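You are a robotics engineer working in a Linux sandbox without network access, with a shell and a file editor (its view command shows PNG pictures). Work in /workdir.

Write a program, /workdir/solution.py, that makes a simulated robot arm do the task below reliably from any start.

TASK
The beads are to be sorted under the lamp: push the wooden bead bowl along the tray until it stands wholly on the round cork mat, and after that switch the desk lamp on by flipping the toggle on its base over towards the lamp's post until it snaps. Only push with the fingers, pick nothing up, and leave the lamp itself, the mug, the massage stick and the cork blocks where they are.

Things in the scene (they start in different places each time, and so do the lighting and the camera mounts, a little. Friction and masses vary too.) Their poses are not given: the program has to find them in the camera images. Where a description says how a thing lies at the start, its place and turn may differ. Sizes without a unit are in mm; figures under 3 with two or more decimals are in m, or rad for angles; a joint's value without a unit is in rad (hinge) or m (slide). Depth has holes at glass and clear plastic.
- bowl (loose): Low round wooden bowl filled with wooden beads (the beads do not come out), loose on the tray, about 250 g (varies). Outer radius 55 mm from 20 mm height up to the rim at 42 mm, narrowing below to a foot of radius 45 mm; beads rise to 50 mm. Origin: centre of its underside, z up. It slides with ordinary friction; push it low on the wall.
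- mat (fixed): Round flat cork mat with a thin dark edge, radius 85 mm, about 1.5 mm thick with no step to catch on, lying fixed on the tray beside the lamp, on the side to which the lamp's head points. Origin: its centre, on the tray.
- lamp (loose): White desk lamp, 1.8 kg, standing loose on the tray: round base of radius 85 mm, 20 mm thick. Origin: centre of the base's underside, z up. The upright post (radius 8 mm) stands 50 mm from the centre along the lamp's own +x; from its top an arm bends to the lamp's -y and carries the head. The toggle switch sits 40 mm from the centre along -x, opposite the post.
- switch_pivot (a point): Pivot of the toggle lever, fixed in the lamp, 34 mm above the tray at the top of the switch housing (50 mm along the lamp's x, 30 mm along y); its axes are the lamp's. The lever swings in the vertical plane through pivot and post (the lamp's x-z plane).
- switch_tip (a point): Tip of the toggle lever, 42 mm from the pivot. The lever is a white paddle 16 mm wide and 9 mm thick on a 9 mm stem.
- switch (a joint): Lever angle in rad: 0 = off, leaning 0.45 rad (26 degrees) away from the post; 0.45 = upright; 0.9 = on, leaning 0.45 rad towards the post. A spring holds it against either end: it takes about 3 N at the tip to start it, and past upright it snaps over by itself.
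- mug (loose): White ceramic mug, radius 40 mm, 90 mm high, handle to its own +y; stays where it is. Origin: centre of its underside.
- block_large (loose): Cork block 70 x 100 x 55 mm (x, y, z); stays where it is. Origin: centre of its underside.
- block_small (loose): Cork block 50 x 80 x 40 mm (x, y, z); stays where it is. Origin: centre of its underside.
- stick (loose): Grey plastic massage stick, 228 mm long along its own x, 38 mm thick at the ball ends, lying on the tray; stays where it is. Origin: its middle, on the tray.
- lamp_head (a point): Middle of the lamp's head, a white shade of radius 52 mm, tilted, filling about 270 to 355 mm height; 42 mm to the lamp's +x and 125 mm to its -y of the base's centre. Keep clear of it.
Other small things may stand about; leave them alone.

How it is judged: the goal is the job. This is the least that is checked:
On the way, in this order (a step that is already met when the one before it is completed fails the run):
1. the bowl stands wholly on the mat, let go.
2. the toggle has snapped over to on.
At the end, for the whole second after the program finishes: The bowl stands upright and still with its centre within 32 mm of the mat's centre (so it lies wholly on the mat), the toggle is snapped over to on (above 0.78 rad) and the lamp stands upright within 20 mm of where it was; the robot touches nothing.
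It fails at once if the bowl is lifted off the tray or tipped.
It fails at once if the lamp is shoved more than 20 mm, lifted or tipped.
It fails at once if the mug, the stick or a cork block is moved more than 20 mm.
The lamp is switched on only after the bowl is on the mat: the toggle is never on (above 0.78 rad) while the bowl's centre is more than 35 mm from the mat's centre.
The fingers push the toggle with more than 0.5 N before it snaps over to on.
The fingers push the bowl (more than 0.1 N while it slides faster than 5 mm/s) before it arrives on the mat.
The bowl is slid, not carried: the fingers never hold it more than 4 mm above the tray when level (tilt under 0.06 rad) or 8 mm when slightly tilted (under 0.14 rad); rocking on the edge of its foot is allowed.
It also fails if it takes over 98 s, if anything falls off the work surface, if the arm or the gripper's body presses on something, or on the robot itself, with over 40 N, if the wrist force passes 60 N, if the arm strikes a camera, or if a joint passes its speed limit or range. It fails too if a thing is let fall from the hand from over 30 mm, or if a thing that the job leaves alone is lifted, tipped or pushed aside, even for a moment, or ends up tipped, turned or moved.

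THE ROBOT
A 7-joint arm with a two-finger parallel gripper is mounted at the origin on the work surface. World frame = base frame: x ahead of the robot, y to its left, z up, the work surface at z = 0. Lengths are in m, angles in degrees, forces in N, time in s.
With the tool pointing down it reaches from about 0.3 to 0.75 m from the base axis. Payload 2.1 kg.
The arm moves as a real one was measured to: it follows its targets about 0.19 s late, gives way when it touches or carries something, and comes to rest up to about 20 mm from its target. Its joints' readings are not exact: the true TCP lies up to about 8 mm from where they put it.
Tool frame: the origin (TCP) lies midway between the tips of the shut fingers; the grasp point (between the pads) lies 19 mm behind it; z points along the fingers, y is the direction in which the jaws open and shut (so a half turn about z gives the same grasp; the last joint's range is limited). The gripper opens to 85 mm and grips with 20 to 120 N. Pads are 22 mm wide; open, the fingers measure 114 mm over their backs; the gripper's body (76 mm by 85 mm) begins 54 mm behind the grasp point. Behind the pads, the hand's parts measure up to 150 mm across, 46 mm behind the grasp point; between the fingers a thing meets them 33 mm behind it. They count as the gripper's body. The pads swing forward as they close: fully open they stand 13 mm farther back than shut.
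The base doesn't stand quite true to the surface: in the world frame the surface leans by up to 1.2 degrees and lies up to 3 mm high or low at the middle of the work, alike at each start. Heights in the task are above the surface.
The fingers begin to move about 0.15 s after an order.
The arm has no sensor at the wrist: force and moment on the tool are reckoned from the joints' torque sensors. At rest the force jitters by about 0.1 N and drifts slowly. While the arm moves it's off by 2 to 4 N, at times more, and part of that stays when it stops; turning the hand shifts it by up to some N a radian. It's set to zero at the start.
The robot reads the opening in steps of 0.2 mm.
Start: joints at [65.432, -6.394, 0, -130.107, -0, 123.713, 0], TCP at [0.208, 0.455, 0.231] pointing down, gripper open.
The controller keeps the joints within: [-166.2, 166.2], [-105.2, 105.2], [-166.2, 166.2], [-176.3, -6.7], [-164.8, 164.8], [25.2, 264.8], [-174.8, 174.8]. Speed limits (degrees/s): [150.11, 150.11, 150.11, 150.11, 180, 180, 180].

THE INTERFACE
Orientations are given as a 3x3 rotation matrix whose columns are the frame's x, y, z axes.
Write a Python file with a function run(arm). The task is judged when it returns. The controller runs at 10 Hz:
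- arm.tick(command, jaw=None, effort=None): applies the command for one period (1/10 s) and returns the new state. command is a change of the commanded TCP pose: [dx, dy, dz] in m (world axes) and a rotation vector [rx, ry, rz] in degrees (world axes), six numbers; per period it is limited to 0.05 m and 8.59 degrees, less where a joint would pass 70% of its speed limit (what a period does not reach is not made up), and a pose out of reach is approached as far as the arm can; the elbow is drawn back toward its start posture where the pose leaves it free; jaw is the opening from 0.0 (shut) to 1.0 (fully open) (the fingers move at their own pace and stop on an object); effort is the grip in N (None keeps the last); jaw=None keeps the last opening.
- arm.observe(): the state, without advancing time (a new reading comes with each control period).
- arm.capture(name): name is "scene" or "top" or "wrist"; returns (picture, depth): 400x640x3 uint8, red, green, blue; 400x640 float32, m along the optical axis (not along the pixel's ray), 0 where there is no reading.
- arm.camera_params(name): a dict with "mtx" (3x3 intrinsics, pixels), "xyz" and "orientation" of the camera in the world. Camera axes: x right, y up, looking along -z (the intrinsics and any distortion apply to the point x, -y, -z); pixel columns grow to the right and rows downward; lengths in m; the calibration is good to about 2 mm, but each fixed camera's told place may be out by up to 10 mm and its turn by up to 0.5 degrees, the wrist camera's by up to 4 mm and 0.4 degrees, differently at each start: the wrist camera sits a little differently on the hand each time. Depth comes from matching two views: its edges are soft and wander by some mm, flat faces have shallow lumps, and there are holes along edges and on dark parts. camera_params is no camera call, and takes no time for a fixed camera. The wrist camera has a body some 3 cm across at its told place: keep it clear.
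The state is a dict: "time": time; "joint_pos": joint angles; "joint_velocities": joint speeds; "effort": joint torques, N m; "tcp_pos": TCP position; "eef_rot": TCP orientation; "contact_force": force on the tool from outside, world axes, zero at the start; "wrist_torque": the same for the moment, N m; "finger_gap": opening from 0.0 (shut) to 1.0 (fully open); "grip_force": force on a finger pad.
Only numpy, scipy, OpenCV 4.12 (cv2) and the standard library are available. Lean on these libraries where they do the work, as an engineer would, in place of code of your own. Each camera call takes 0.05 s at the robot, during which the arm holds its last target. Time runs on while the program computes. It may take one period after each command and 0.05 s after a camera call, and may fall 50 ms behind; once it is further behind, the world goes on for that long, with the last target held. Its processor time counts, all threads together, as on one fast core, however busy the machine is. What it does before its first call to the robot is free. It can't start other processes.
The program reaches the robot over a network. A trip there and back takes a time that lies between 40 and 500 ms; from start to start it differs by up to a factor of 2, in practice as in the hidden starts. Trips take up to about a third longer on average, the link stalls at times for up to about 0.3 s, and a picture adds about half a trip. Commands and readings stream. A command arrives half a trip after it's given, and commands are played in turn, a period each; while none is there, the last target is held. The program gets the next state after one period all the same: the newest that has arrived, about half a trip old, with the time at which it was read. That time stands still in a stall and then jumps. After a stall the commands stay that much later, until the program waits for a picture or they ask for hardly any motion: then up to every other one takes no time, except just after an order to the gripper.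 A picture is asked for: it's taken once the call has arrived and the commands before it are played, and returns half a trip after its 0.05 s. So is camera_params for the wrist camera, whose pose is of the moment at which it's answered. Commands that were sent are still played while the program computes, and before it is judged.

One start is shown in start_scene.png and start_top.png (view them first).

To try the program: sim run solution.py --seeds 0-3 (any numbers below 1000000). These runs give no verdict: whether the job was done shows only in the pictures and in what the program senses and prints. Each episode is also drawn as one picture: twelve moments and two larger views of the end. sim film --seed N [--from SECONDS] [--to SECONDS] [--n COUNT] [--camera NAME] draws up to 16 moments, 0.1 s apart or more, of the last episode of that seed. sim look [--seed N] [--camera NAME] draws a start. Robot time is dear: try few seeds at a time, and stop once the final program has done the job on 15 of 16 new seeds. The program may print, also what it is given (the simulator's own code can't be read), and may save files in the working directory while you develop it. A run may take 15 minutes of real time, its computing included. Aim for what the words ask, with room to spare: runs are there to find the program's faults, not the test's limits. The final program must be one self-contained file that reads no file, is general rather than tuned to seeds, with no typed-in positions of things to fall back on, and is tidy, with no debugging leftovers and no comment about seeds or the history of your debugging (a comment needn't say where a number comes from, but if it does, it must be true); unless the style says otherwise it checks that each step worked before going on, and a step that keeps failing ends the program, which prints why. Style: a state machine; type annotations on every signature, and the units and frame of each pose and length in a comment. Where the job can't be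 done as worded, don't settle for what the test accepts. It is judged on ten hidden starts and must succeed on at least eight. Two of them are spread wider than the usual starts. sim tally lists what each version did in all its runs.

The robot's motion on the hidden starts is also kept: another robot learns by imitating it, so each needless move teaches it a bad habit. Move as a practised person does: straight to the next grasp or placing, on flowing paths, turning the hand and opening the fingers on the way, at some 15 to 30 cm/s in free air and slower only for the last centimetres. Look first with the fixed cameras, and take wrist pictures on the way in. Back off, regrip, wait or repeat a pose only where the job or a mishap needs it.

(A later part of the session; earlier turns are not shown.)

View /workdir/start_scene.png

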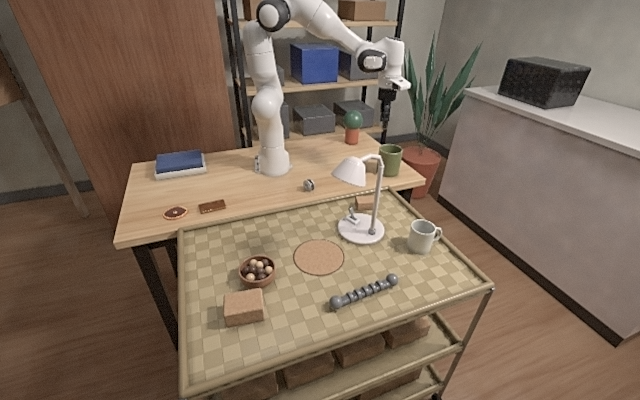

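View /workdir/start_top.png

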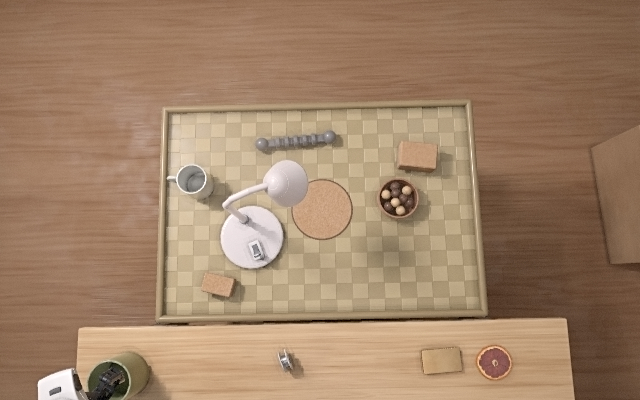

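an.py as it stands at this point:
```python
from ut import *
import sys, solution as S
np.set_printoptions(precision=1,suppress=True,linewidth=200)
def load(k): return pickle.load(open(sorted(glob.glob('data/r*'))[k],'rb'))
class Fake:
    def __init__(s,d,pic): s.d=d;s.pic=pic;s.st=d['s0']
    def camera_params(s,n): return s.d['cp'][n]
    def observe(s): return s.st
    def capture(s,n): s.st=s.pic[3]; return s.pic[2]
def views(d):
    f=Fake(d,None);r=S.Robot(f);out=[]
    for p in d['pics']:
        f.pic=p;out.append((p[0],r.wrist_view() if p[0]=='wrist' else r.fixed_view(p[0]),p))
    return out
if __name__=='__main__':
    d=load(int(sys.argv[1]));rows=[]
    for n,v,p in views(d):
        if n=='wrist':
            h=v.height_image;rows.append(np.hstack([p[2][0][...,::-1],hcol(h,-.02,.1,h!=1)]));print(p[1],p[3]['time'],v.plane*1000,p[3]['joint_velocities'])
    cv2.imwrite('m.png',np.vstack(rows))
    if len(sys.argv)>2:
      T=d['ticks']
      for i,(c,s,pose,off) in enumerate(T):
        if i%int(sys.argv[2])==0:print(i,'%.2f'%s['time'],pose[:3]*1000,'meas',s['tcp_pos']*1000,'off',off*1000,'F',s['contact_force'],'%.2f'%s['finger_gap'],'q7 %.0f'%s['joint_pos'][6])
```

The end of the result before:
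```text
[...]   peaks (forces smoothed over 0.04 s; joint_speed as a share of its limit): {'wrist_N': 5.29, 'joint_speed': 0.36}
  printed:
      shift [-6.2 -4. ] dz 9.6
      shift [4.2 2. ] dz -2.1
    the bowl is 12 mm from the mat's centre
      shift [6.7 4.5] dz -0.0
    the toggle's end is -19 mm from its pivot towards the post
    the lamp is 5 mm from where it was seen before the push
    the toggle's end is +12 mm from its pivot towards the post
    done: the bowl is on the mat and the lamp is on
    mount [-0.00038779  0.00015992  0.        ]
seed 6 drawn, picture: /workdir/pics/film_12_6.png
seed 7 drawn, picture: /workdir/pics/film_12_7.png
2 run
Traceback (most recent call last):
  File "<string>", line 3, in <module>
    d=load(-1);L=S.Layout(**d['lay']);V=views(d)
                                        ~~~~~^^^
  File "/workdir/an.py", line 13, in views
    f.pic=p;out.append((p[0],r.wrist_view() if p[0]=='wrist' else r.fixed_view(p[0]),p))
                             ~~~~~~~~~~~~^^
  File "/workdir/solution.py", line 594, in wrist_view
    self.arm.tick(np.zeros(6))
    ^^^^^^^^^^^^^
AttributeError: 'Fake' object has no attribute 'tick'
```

```bash
cd /workdir; sed -i 's/    def observe(s): return s.st/    def observe(s): return s.st\n    def tick(s,*a): pass/' an.py; python3 an.py -2 1 | sed -n '1,4p;45,200p'; wc -l solution.py
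```

View /workdir/m.png

View /workdir/pics/film_12_6.png

```text
43 5.8833 [ -9.9 -14.9  13. ] [-2.7 -0.   2.7  0.3  0.  -0.   0. ]
89 10.9667 [  0.4 -17.3   8.7] [-0.   0.   0.   0.   0.1 -0.  -0. ]
119 14.575 [  2.3 -32.9  11.2] [-0.   1.6 -2.4  0.8 -2.3  0.   0.1]
155 18.7083 [  3.7 -33.3  11.1] [ 1.1  0.1 -1.3 -0.3  0.  -0.1 -0.1]
40 5.24 [ 492.5 -337.2  101.9] meas [ 478.9 -310.1  105. ] off [-5.1 -2.7  3.6] F [-1.7 -6.8  0.6] 0.70 q7 60
41 5.35 [ 492.5 -337.2  101.9] meas [ 484.9 -323.8  100.5] off [-5.1 -2.7  3.6] F [-4.5 -4.   1.7] 0.70 q7 60
42 5.45 [ 492.5 -337.2  101.9] meas [ 489.2 -331.5   97.5] off [-5.1 -2.7  3.6] F [-2.5 -4.9  1.5] 0.70 q7 60
43 6.03 [ 492.5 -337.2  101.9] meas [ 496.9 -336.    95.1] off [-5.1 -2.7  3.6] F [-2.1 -4.2 -0.4] 0.70 q7 60
44 6.13 [ 492.  -338.2   99.5] meas [ 496.9 -335.9   95.1] off [-3.7 -2.3  1.6] F [-2.  -4.4 -0.1] 0.70 q7 60
45 6.22 [ 490.9 -340.3   93.9] meas [ 496.9 -335.9   95.1] off [-2.7 -1.9  0.6] F [-1.8 -4.4 -0.3] 0.70 q7 60
46 6.33 [ 489.5 -343.1   83.8] meas [ 496.9 -335.8   95. ] off [-1.9 -1.5 -0.1] F [-1.7 -4.  -0.2] 0.70 q7 60
47 6.42 [ 488.3 -345.5   72.3] meas [ 496.8 -335.7   94.5] off [-1.3 -1.2 -0.6] F [-2.8 -4.8 -0.2] 0.70 q7 60
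48 6.53 [ 487.4 -346.9   60.7] meas [ 495.1 -336.5   92.2] off [-0.9 -0.9 -1. ] F [-4.7 -5.4 -0.8] 0.70 q7 60
49 6.63 [ 486.9 -347.4   50.2] meas [ 491.4 -338.1   86.9] off [-0.8 -0.5 -1.2] F [-3.5 -5.1 -0.1] 0.70 q7 60
50 6.72 [ 486.8 -346.6   41.1] meas [ 487.3 -339.8   79.2] off [-1.2 -0.  -1.2] F [-0.6 -3.2  1.2] 0.70 q7 60
51 6.83 [ 487.1 -343.7   34. ] meas [ 484.4 -342.5   67.9] off [-2.3  0.5 -1.1] F [-2.  -4.8 -1. ] 0.70 q7 59
52 6.93 [ 487.7 -338.5   30.3] meas [ 483.  -344.    56.5] off [-3.3  0.8 -1.1] F [-1.  -4.9  0.5] 0.70 q7 59
53 7.03 [ 488.5 -333.3   29.2] meas [ 482.5 -344.1   46.8] off [-4.  1. -1.] F [-4.4 -4.8  1.8] 0.70 q7 59
54 7.12 [ 489.1 -328.4   28.9] meas [ 483.1 -342.4   37.8] off [-4.5  1.1 -1. ] F [-3.4 -6.1  0.7] 0.70 q7 59
55 7.22 [ 489.8 -323.6   28.9] meas [ 484.7 -339.5   32. ] off [-4.8  1.  -1.1] F [-3.  -6.2  1.3] 0.70 q7 59
56 7.33 [ 490.4 -318.7   28.8] meas [ 487.8 -334.3   28.4] off [-5.   0.7 -1.5] F [-2.6 -3.9  0.8] 0.70 q7 59
57 7.43 [ 491.2 -313.3   28.7] meas [ 490.9 -329.9   27.9] off [-4.6  0.4 -2. ] F [-1.8 -4.1  0.6] 0.70 q7 59
58 7.53 [ 492.  -306.9   28.6] meas [ 493.6 -326.1   27.7] off [-3.9  0.2 -2.3] F [-2.5 -6.6  0.6] 0.70 q7 59
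59 7.62 [ 493.1 -298.8   28.5] meas [ 495.  -324.1   27.6] off [-2.8 -0.1 -2.4] F [-2.4 -6.8  2.7] 0.70 q7 60
60 7.72 [ 494.5 -288.8   28.4] meas [ 496.  -322.5   27.4] off [-1.8 -0.2 -2.4] F [-3.  -5.8  3.3] 0.70 q7 60
61 7.83 [ 496.1 -277.2   28.2] meas [ 497.6 -318.1   26.3] off [-0.9 -0.4 -2.5] F [-2.7 -5.4  1.5] 0.70 q7 61
62 7.93 [ 497.6 -265.5   28. ] meas [ 499.6 -312.7   26. ] off [ 0.1 -0.5 -3. ] F [-2.6 -7.5  3.6] 0.70 q7 62
63 8.03 [ 499.2 -253.9   27.9] meas [ 501.2 -304.3   25.8] off [ 1.1 -0.6 -3.4] F [-3.7 -7.6  1.5] 0.70 q7 63
64 8.13 [ 500.8 -242.2   27.7] meas [ 502.9 -293.2   25.6] off [ 2.1 -0.6 -3.9] F [-4.6 -9.   1.6] 0.70 q7 64
65 8.22 [ 502.4 -230.5   27.5] meas [ 504.4 -281.4   25.5] off [ 3.2 -0.7 -4.2] F [-2.  -7.7  1.3] 0.70 q7 65
66 8.33 [ 504.  -218.8   27.3] meas [ 505.7 -266.9   25.3] off [ 4.3 -0.7 -4.5] F [-3.8 -5.9  1.8] 0.70 q7 67
67 8.43 [ 505.6 -207.1   27.2] meas [ 506.5 -254.7   25.1] off [ 5.2 -0.8 -4.7] F [-1.9 -5.   1.3] 0.70 q7 68
68 8.53 [ 507.1 -195.4   27. ] meas [ 506.9 -240.6   25. ] off [ 5.8 -0.8 -5. ] F [-2.7 -5.9  1.2] 0.70 q7 69
69 8.63 [ 508.7 -183.7   26.8] meas [ 506.7 -228.6   24.9] off [ 6.2 -0.8 -5.4] F [-2.1 -4.3 -0.8] 0.70 q7 70
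70 8.73 [ 510.3 -172.1   26.7] meas [ 506.4 -217.3   24.8] off [ 6.3 -0.8 -5.7] F [-2.5 -5.9  1.4] 0.70 q7 70
71 8.82 [ 511.9 -160.4   26.5] meas [ 506.6 -206.4   24.4] off [ 6.1 -0.8 -6. ] F [-2.7 -6.2  0. ] 0.70 q7 70
72 8.92 [ 513.5 -148.7   26.3] meas [ 507.4 -195.1   24.1] off [ 5.8 -0.8 -6.4] F [-3.2 -5.9 -1.1] 0.70 q7 70
73 9.03 [ 515.1 -137.    26.2] meas [ 509.2 -180.1   23.8] off [ 5.6 -0.8 -6.8] F [-1.7 -5.4 -0.2] 0.70 q7 70
74 9.13 [ 516.6 -125.3   26. ] meas [ 511.1 -167.7   23.5] off [ 5.7 -0.8 -7.2] F [-3.3 -6.6 -1.6] 0.70 q7 70
75 9.23 [ 518.2 -113.6   25.8] meas [ 513.1 -156.3   23.2] off [ 5.9 -0.8 -7.6] F [-2.4 -7.4  1.3] 0.70 q7 69
76 9.33 [ 519.8 -101.9   25.6] meas [ 515.3 -145.4   22.9] off [ 6.1 -0.8 -8.1] F [-2.3 -7.8 -2.3] 0.70 q7 68
77 9.43 [521.4 -90.3  25.5] meas [ 517.2 -135.4   22.8] off [ 6.4 -0.8 -8.5] F [-1.4 -7.6  0. ] 0.70 q7 68
78 9.53 [523.  -78.6  25.3] meas [ 519.2 -124.3   22.7] off [ 6.8 -0.9 -8.9] F [-3.  -6.3 -0.3] 0.70 q7 67
79 9.63 [524.5 -67.6  25.1] meas [ 521.2 -111.8   22.7] off [ 7.2 -0.9 -9.3] F [-1.6 -6.2 -1.6] 0.70 q7 66
80 9.73 [525.7 -58.6  25. ] meas [522.7 -99.9  22.7] off [ 7.6 -1.  -9.6] F [-3.6 -5.2 -2.1] 0.70 q7 66
81 9.83 [526.7 -51.3  24.9] meas [523.8 -88.3  23.1] off [ 7.9 -1.  -9.9] F [-2.  -4.9 -2. ] 0.70 q7 66
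82 9.93 [527.5 -45.4  24.8] meas [524.3 -77.6  23.6] off [  8.   -1.  -10.1] F [-4.  -4.5 -1.6] 0.70 q7 66
83 10.03 [528.2 -40.4  24.8] meas [524.6 -68.7  24.2] off [  7.9  -1.  -10.1] F [-1.7 -4.  -1.9] 0.70 q7 66
84 10.12 [528.8 -35.6  24.7] meas [524.6 -60.1  24.9] off [  7.7  -1.  -10. ] F [-2.9 -5.5  0.8] 0.70 q7 66
85 10.23 [529.1 -33.2  24.7] meas [524.6 -52.4  25.6] off [ 7.3 -0.9 -9.8] F [-1.6 -5.6 -1.6] 0.70 q7 67
86 10.32 [529.5 -30.8  24.7] meas [524.5 -47.5  26. ] off [ 6.8 -0.9 -9.6] F [-3.4 -5.5 -0.6] 0.70 q7 67
87 10.43 [529.5 -30.8  24.7] meas [524.7 -41.9  26.4] off [ 6.8 -0.9 -9.6] F [-3.1 -5.7 -0.2] 0.70 q7 68
88 10.53 [529.5 -30.8  24.7] meas [524.9 -38.8  26.7] off [ 6.8 -0.9 -9.6] F [-2.4 -5.  -0.5] 0.70 q7 68
89 11.14 [529.5 -30.8  24.7] meas [525.3 -34.9  26.7] off [ 6.8 -0.9 -9.6] F [-5.2 -5.5  0.1] 0.70 q7 68
90 11.24 [529.2 -32.3  26.8] meas [525.3 -34.9  26.7] off [ 5.7 -2.2 -9. ] F [-5.2 -5.5  0.1] 0.70 q7 68
91 11.32 [528.5 -35.6  31.6] meas [525.3 -34.9  26.7] off [ 4.9 -2.8 -9. ] F [-5.1 -5.5  0.3] 0.70 q7 68
92 11.43 [526.4 -40.8  40.6] meas [525.3 -34.9  26.7] off [ 4.3 -3.1 -9.1] F [-5.  -5.5  0.1] 0.70 q7 68
93 11.53 [521.9 -45.   52. ] meas [525.5 -34.9  27. ] off [ 3.9 -3.3 -9.2] F [-4.5 -5.2 -0.5] 0.70 q7 68
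94 11.64 [515.7 -45.4  61.8] meas [526.7 -35.6  29.2] off [ 3.6 -3.5 -9.2] F [-4.  -5.8 -0.9] 0.70 q7 68
95 11.74 [507.6 -41.8  70.7] meas [528.8 -38.2  34. ] off [ 3.8 -3.4 -9.2] F [-2.4 -3.5 -0.3] 0.70 q7 68
96 11.84 [497.  -33.5  79. ] meas [529.5 -41.4  42.3] off [ 4.6 -3.5 -9.2] F [-2.3 -3.8 -1.8] 0.70 q7 68
97 11.94 [485.4 -21.4  85.9] meas [527.5 -43.3  53.2] off [ 5.9 -3.5 -8.9] F [-1.5 -5.4 -1.3] 0.70 q7 68
98 12.03 [475.3  -8.8  90.9] meas [523.2 -42.8  63.4] off [ 7.  -3.5 -8.3] F [-1.8 -3.7 -0.3] 0.70 q7 68
99 12.12 [465.5   4.9  95.2] meas [516.1 -40.   72.6] off [ 8.1 -3.3 -7.6] F [-2.1 -6.8 -1.4] 0.70 q7 67
100 12.22 [456.5  18.6  98.8] meas [504.7 -31.   81.2] off [ 8.8 -3.3 -6.9] F [-1.4 -6.4  1.6] 0.70 q7 65
101 12.22 [448.5  31.7 101.9] meas [504.7 -31.   81.2] off [ 9.3 -3.1 -6.4] F [-1.4 -6.4  1.6] 0.70 q7 65
102 12.44 [441.4  44.4 104.6] meas [476.9   2.4  95.4] off [ 9.3 -3.1 -6.4] F [-1.4 -4.4  1. ] 0.70 q7 58
103 12.54 [434.7  57.  107.1] meas [465.4  17.8  99.4] off [10.1 -2.5 -6.2] F [-0.2 -4.3  0.8] 0.70 q7 55
104 12.62 [428.5  69.7 109.4] meas [457.4  26.  101.7] off [10.9 -2.  -6.1] F [-2.5 -5.7 -1.2] 0.70 q7 54
105 12.74 [422.6  82.6 111.7] meas [449.6  33.7 103.9] off [11.1 -1.9 -5.9] F [-0.4 -5.6 -1. ] 0.70 q7 50
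106 12.83 [417.   95.9 113.8] meas [443.8  42.5 104.8] off [10.9 -2.1 -5.7] F [ 0.3 -4.  -1.3] 0.70 q7 47
107 12.94 [411.7 110.  116. ] meas [436.6  57.2 106.4] off [10.6 -2.2 -5.7] F [ 0.5 -4.  -0.6] 0.70 q7 43
108 13.04 [406.6 125.1 118.1] meas [429.3  71.8 108.3] off [10.6 -2.2 -5.9] F [-0.6 -5.4 -2.4] 0.70 q7 41
109 13.13 [402.  141.7 120.2] meas [422.5  84.5 110.6] off [10.8 -2.1 -6.2] F [ 0.6 -4.   0.9] 0.70 q7 39
110 13.24 [398.4 158.5 121.9] meas [414.7  99.  113.4] off [10.8 -2.  -6.5] F [ 1.3 -4.6  0.8] 0.70 q7 37
111 13.32 [396.  175.3 123.1] meas [409.7 109.1 115.4] off [10.5 -2.1 -6.5] F [ 0.9 -3.7 -1.3] 0.70 q7 37
112 13.44 [395.2 193.8 123.6] meas [402.  127.3 118.6] off [10.  -2.3 -6.5] F [ 0.8 -3.3  0.7] 0.70 q7 36
113 13.53 [396.4 208.6 123. ] meas [396.7 141.8 120.9] off [ 9.2 -2.6 -6.3] F [ 0.5 -6.1  1.3] 0.70 q7 36
114 13.63 [398.3 219.  121.9] meas [391.3 158.1 123.4] off [ 8.4 -2.8 -6.1] F [ 1.8 -3.3  2.1] 0.70 q7 36
115 13.74 [399.9 224.8 121. ] meas [385.6 174.5 125.2] off [ 7.3 -3.1 -5.8] F [ 1.8 -2.8  0.4] 0.70 q7 36
116 13.84 [400.7 227.  120.5] meas [381.  189.6 126. ] off [ 5.6 -3.3 -5.4] F [ 1.  -3.2  0.4] 0.70 q7 37
117 13.94 [400.7 227.  120.5] meas [379.  204.3 128.4] off [ 5.6 -3.3 -5.4] F [-0.4 -2.3  0.6] 0.70 q7 39
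118 14.03 [400.7 227.  120.5] meas [379.6 215.3 130.5] off [ 5.6 -3.3 -5.4] F [-1.  -2.6  1.4] 0.70 q7 41
119 14.68 [400.7 227.  120.5] meas [390.1 226.5 125.9] off [ 5.6 -3.3 -5.4] F [ 0.  -2.6  2.2] 0.70 q7 46
120 14.77 [401.6 226.8 117.9] meas [390.1 226.5 126. ] off [ 3.6 -3.3 -3.9] F [ 0.  -2.5  2.6] 0.70 q7 46
121 14.88 [403.4 226.5 113. ] meas [390.  226.8 126. ] off [ 1.6 -3.4 -2.8] F [-0.2 -2.2  3.2] 0.70 q7 46
122 14.97 [407.1 225.7 103.7] meas [390.1 226.7 126. ] off [ 0.1 -3.4 -2.1] F [-0.1 -1.9  3.1] 0.70 q7 46
123 15.07 [412.  225.   93.5] meas [391.1 225.9 125.1] off [-0.9 -3.4 -1.6] F [ 0.3 -2.6  1.9] 0.53 q7 47
124 15.18 [417.7 224.2  83.7] meas [392.8 225.4 122.3] off [-1.3 -3.6 -1.4] F [ 0.5 -2.7  2.2] 0.35 q7 49
125 15.28 [424.  223.6  75.6] meas [396.6 224.7 116.7] off [-1.6 -3.9 -1.6] F [-1.  -2.7  1.7] 0.18 q7 52
126 15.38 [430.6 223.2  69.7] meas [401.9 222.9 108.1] off [-1.8 -4.3 -1.7] F [ 2.1 -0.7  2.9] 0.06 q7 56
127 15.47 [437.3 223.   66.2] meas [408.1 221.3  98. ] off [-1.8 -4.9 -1.7] F [-0.2 -2.   0.7] 0.06 q7 60
128 15.57 [443.5 222.9  64.9] meas [415.1 220.1  88. ] off [-1.8 -5.6 -1.6] F [-1.  -2.2  1.1] 0.06 q7 63
129 15.68 [448.7 223.   64.9] meas [423.2 218.8  79.5] off [-1.7 -6.3 -1.5] F [ 0.7 -1.5  1.3] 0.06 q7 65
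130 15.76 [453.4 223.   64.9] meas [430.  218.   73.8] off [-1.4 -7.  -1.2] F [ 0.1 -0.4 -0.6] 0.06 q7 65
131 15.87 [458.2 223.   64.9] meas [437.9 218.7  69. ] off [-1.2 -7.7 -0.9] F [ 2.4 -3.3  0.4] 0.06 q7 65
132 15.97 [462.9 223.1  64.9] meas [444.3 221.4  67. ] off [-1.2 -8.1 -0.8] F [ 0.4 -3.7 -0.2] 0.06 q7 65
133 16.07 [467.6 223.1  64.9] meas [448.8 223.9  66.7] off [-1.2 -7.7 -0.8] F [-0.9 -1.9  0.6] 0.06 q7 65
134 16.18 [472.4 223.1  64.9] meas [453.7 226.1  67.1] off [-1.3 -6.8 -0.6] F [-0.3 -2.7  2.3] 0.06 q7 65
135 16.27 [477.1 223.2  64.9] meas [458.2 227.4  67.6] off [-1.4 -5.8 -0.3] F [ 0.3 -2.4  1.2] 0.06 q7 65
136 16.38 [481.7 223.2  64.9] meas [462.  227.9  67.5] off [-1.5 -4.9  0.3] F [-8.3 -4.  10.1] 0.06 q7 65
137 16.48 [483.8 223.2  64.9] meas [463.5 228.2  68. ] off [-1.5 -4.2  0.6] F [-8.5 -5.7 13.3] 0.06 q7 65
138 16.57 [483.8 223.2  64.9] meas [467.5 228.1  70.1] off [-1.5 -3.7  1.1] F [-5.5 -2.   6.9] 0.06 q7 64
139 16.67 [483.8 223.2  64.9] meas [473.  227.8  72.4] off [-1.5 -3.4  2.1] F [-0.7 -1.5  4.1] 0.06 q7 64
140 16.77 [483.8 223.2  64.9] meas [478.6 226.9  72.2] off [-1.4 -3.1  3.5] F [ 1.  -3.7  1.3] 0.06 q7 63
141 16.87 [483.8 223.2  64.9] meas [480.9 225.   69.2] off [-1.3 -3.   4.5] F [-0.6 -3.2  1.3] 0.06 q7 62
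142 16.97 [483.8 223.2  64.9] meas [481.6 223.2  65.7] off [-1.3 -3.2  4.5] F [ 1.  -1.4  0.6] 0.06 q7 62
143 17.05 [481.7 223.2  65.3] meas [481.4 222.4  63.5] off [-2.  -3.2  4.5] F [ 1.9 -2.5  0.5] 0.06 q7 62
144 17.05 [475.9 223.2  68. ] meas [481.4 222.4  63.5] off [-2.2 -3.5  3.9] F [ 1.9 -2.5  0.5] 0.06 q7 62
145 17.27 [468.5 223.1  75.4] meas [480.8 222.2  60.7] off [-2.2 -3.5  3.9] F [ 0.3 -1.5  0.7] 0.06 q7 62
146 17.38 [462.1 223.1  88.6] meas [480.6 222.8  60.6] off [-2.5 -3.7  2.6] F [ 1.2 -0.9  0.7] 0.06 q7 62
147 17.47 [457.5 223.  107. ] meas [480.2 223.5  60.5] off [-2.8 -3.7  1.7] F [ 0.9 -1.3  0.7] 0.06 q7 62
148 17.57 [455.1 223.  125.9] meas [479.6 224.9  60.4] off [-3.  -3.5  1.1] F [ 0.1 -1.6 -0.1] 0.06 q7 61
149 17.67 [454.2 223.  140.7] meas [478.  227.9  61.5] off [-3.1 -3.1  0.7] F [ 0.5 -1.2 -1.2] 0.06 q7 60
150 17.77 [453.9 223.  151.1] meas [475.6 231.4  68.1] off [-3.3 -2.1  0.5] F [ 0.3 -2.4 -0.5] 0.06 q7 58
151 17.88 [453.8 223.  156.3] meas [474.2 234.7  81.9] off [-2.9 -0.7  0.9] F [ 0.8 -2.5  0.3] 0.06 q7 54
152 17.98 [453.8 223.  159.9] meas [473.3 235.2 101.2] off [-1.1  1.2  1.4] F [-0.2 -2.1  0.5] 0.06 q7 50
153 18.07 [453.8 223.  159.9] meas [472.3 234.5 122.3] off [-1.1  1.2  1.4] F [ 0.6 -2.5  1.5] 0.06 q7 47
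154 18.18 [453.8 223.  159.9] meas [470.5 233.7 140.2] off [-1.1  1.2  1.4] F [ 0.5 -1.5  3. ] 0.06 q7 45
752 solution.py
```

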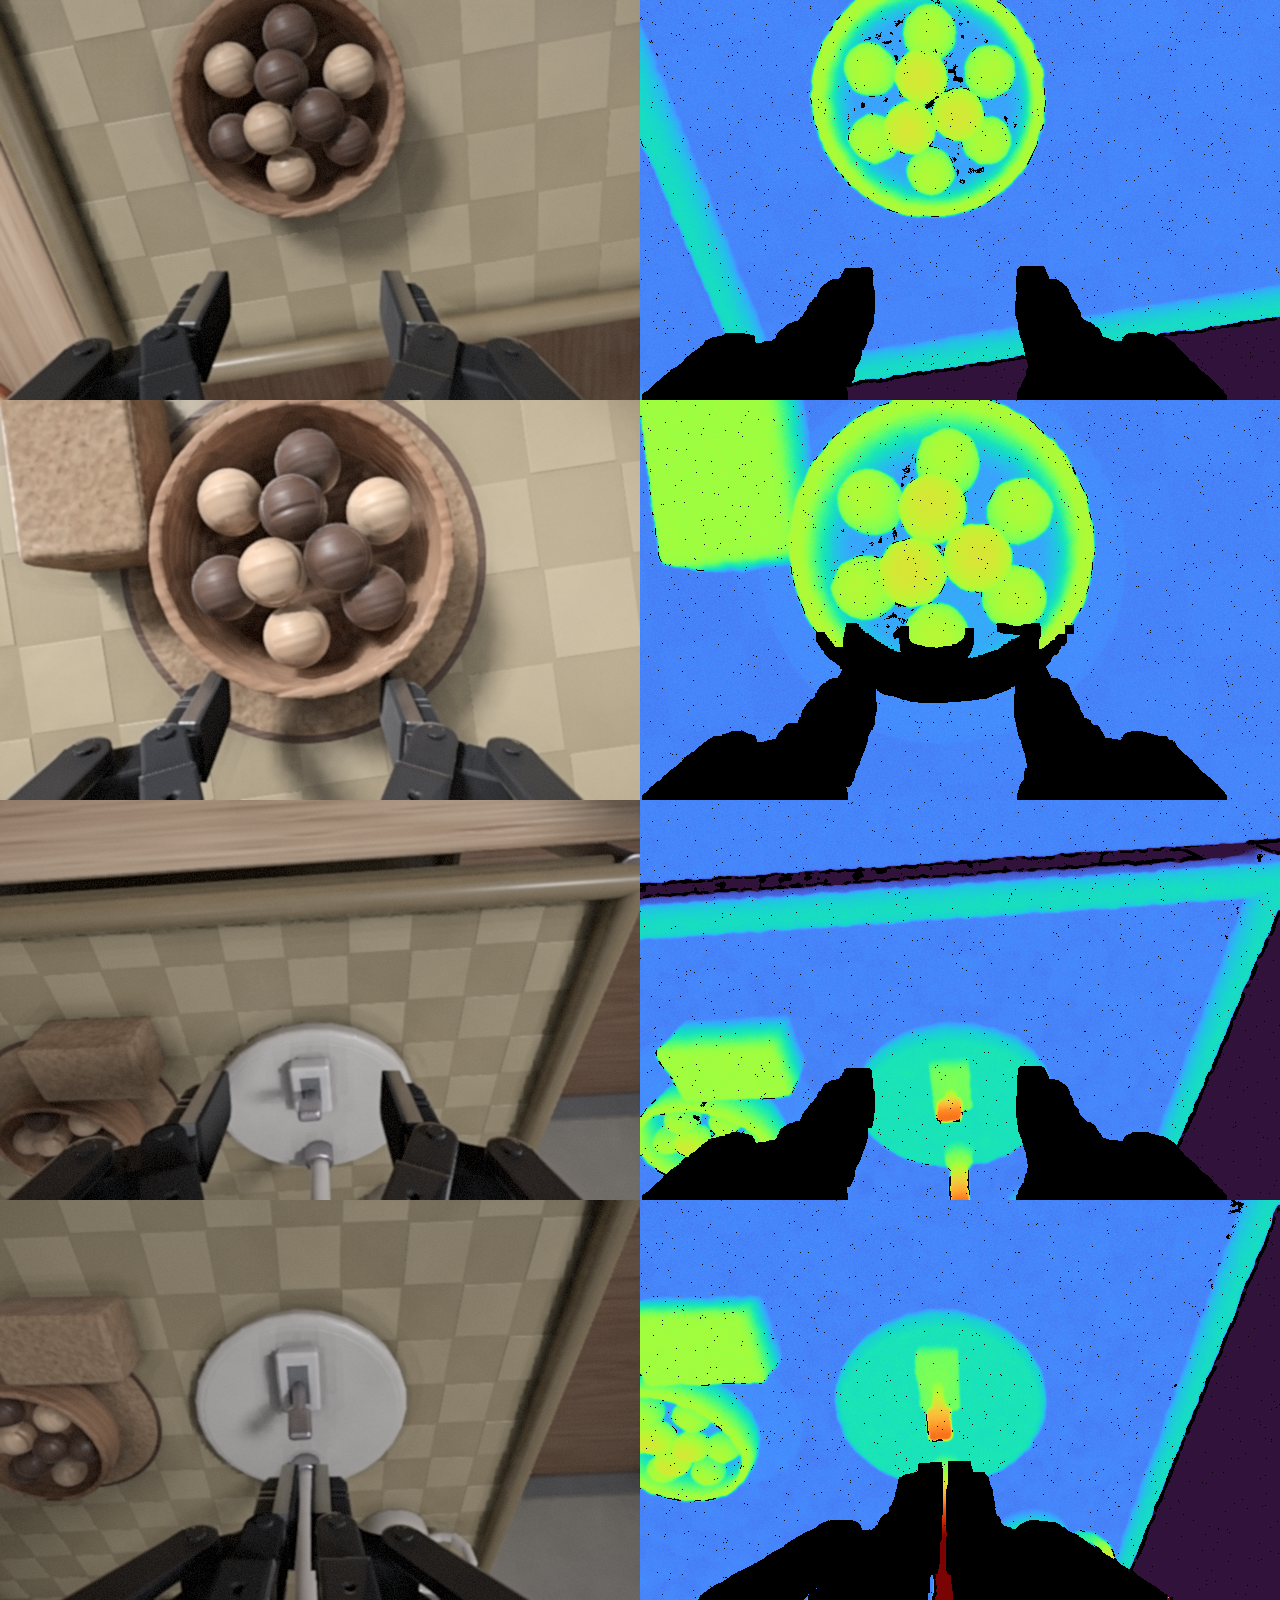

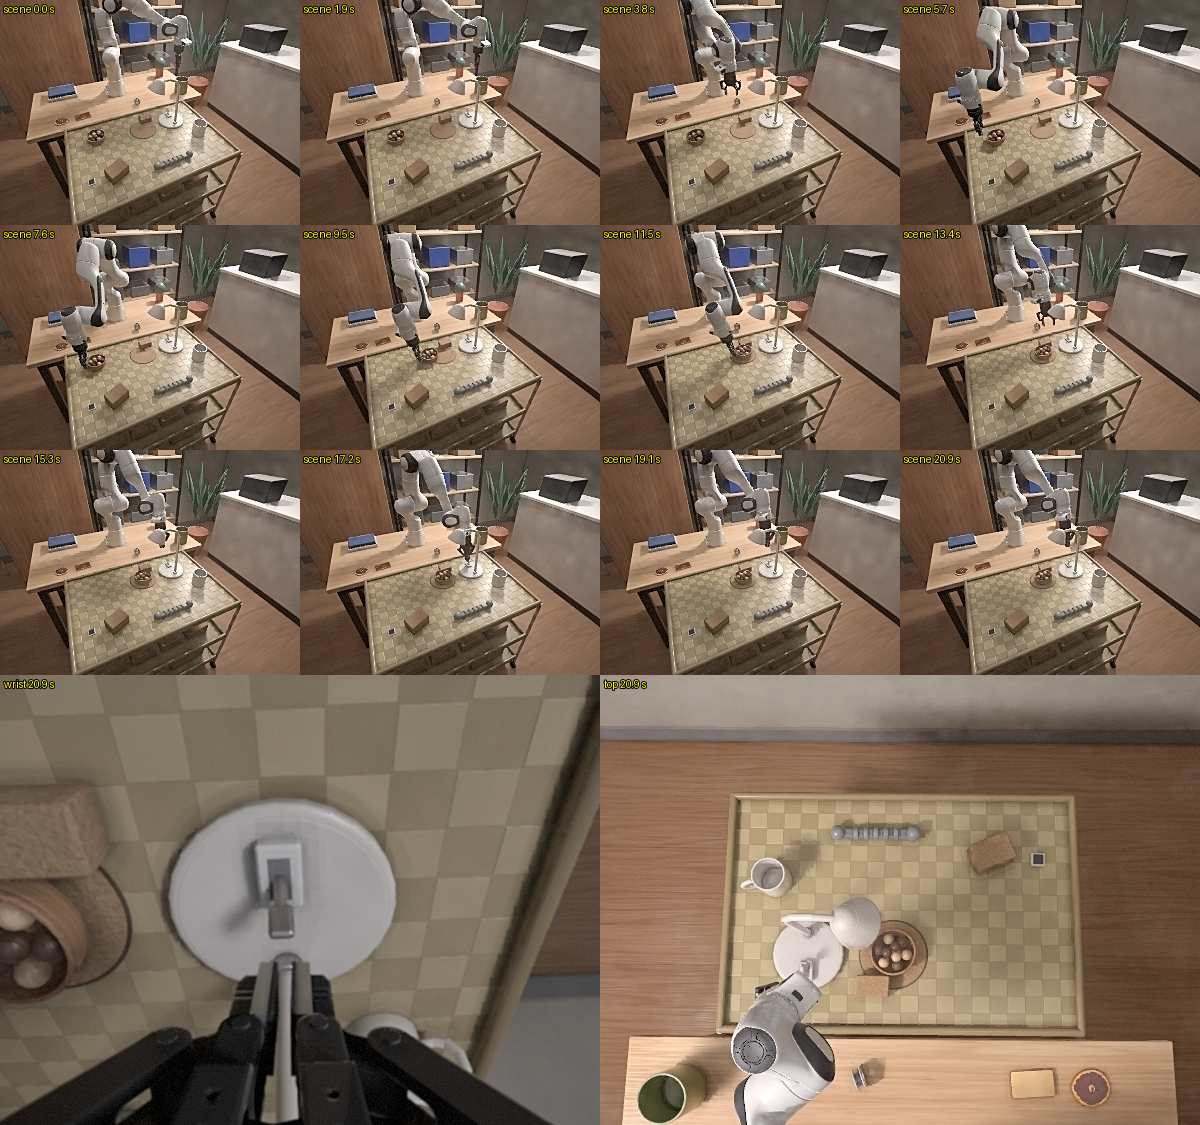

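```bash
cd /workdir; cat > ev.py <<'E'
from an import *
def blob_moves(a,b,L):
    # colour-patch shift of each standing object between first and last fixed pictures
    out=[]
    h=a.height_image;m=((h>.025)&(h<.1)).astype('u1');n,lab,st,c=cv2.connectedComponentsWithStats(cv2.morphologyEx(m,cv2.MORPH_CLOSE,np.ones((7,7))))
    for k in range(1,n):
        x,y,w,hh,ar=st[k]
        if ar<200 or y>310 or y<85 or x<140 or x>500: continue
        A=a.picture[y-3:y+hh+3,x-3:x+w+3].mean(-1);B=b.picture[y-3:y+hh+3,x-3:x+w+3].mean(-1)
        try:
            cc,W=cv2.findTransformECC(A,B,np.eye(2,3,dtype='f4'),cv2.MOTION_TRANSLATION,(3,50,1e-4),None,1)
            if cc>.75: out.append('(%d,%d):%.1f'%(*c[k],2.7*np.hypot(*W[:,2])))
        except cv2.error: pass
    return out
for k in range(-int(sys.argv[1]),0):
    d=load(k);V=views(d);top0,sc0,top1,sc1=V[0][1],V[1][1],V[-2][1],V[-1][1];L=S.survey(top0,sc0)
    r=[]
    for a,b in((top0,top1),(sc0,sc1)):
        try:r.append('lamp %.1f'%(1000*S.length(S.find_lamp_base(a,S.around(L.lamp,.05))-S.find_lamp_base(b,S.around(L.lamp,.05)))))
        except S.StepFailed:r.append('lamp ?')
        try:r.append('bowl %s'%(1000*(S.find_bowl(b,S.around(L.mat,.06))-S.find_mat(a,S.around(L.mat,.05)))))
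        except S.StepFailed:r.append('bowl ?')
    p=S.plan_push(L);p=p[0] if isinstance(p,tuple) else p
    T=d['ticks'];F=np.array([t[1]['contact_force'] for t in T]);q=np.array([t[1]['joint_pos'] for t in T])
    print(k,r,'plan',1000*(p[-1,:2]-.0555*S.backward(p[-1])-L.mat),'moves',blob_moves(top0,top1,L),'Fmax %.1f q4 %.0f q7 %.0f'%(S.length(F).max(),q[:,3].min(),q[:,6].max()))
E
python3 ev.py 3; python3 -c "
from an import *
def tip(dep,cp,s0,gap):
  mp=s0['eef_rot'].T@(cp['xyz']-s0['tcp_pos']);mR=s0['eef_rot'].T@cp['orientation']
  P=(S.unproject(dep,cp['mtx'])@mR.T+mp)[dep>0]; 
  e=S.mount_error(P+[0,0,.008*(gap>.9)],gap*.0425);P=P-e
  o=[]
  for sd in (-1,1):
    m=(abs(P[:,0]+.011)<.0015)&(abs(P[:,1]*sd-gap*.0425-.004)<.002)&(P[:,2]>-.03)&(P[:,2]<.01);o.append(np.percentile(P[m,2],98)*1000)
  return e*1000,np.array(o)
for f in sorted(glob.glob('data/g*')):
  d=pickle.load(open(f,'rb'));print(tip(d['wrist'][1],d['wrist'][2],d['s'],1.))
for k in (-3,-2,-1):
  d=load(k);print([tip(p[2][1],d['cp']['wrist'],d['s0'],p[3]['finger_gap']) for p in d['pics'] if p[0]=='wrist' and p[3]['finger_gap']>.5])
"
```

```text
-3 ['lamp 2.0', 'bowl [ -2.6 -14.2]', 'lamp 2.2', 'bowl [ -0.5 -13.7]'] plan [0. 0.] moves ['(302,151):0.1', '(402,159):0.1', '(191,168):0.1', '(273,283):0.1'] Fmax 9.2 q4 -170 q7 81
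-2 ['lamp 0.5', 'bowl [ 3.3 -0.4]', 'lamp 2.3', 'bowl [-0.6  2. ]'] plan [12.  0.] moves ['(291,136):0.1', '(193,176):0.1', '(229,243):0.4'] Fmax 16.9 q4 -163 q7 70
-1 ['lamp 4.7', 'bowl [ -3.5 -11.5]', 'lamp 1.2', 'bowl [ -6.2 -13. ]'] plan [ 5.2 -3. ] moves ['(197,163):0.1', '(319,165):0.0', '(405,180):0.1', '(219,239):0.1'] Fmax 9.2 q4 -155 q7 67
(array([1.3, 1.9, 0. ]), array([-18.8, -19. ]))
(array([-1., -1.,  0.]), array([-14.1, -14.8]))
(array([-3.2, -1.9,  0. ]), array([-16.9, -18. ]))
(array([-0.3, -2.1,  0. ]), array([-21.3, -20.5]))
(array([-0.4,  0.3,  0. ]), array([-20.1, -20.2]))
(array([-0.4, -2.4,  0. ]), array([-20. , -19.5]))
(array([2.1, 1.7, 0. ]), array([-15.7, -16.5]))
(array([ 2.7, -1.9,  0. ]), array([-17.2, -17.5]))
[(array([-3.2, -1.7,  0. ]), array([-8.8, -8.2])), (array([-3.2, -1.8,  0. ]), array([-11.7, -13.6])), (array([-3.2, -1.8,  0. ]), array([-9.8, -8.6]))]
[(array([-0.2, -2. ,  0. ]), array([-12.4, -14. ])), (array([-0.4, -2. ,  0. ]), array([-12.2, -14.5])), (array([-0.2, -2. ,  0. ]), array([-12.6, -13.3]))]
[(array([-0.4,  0.2,  0. ]), array([-11.4, -11.2])), (array([-0.6,  0.2,  0. ]), array([-13.5, -13.6])), (array([-0.4,  0.2,  0. ]), array([-11.5, -12.3]))]
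```

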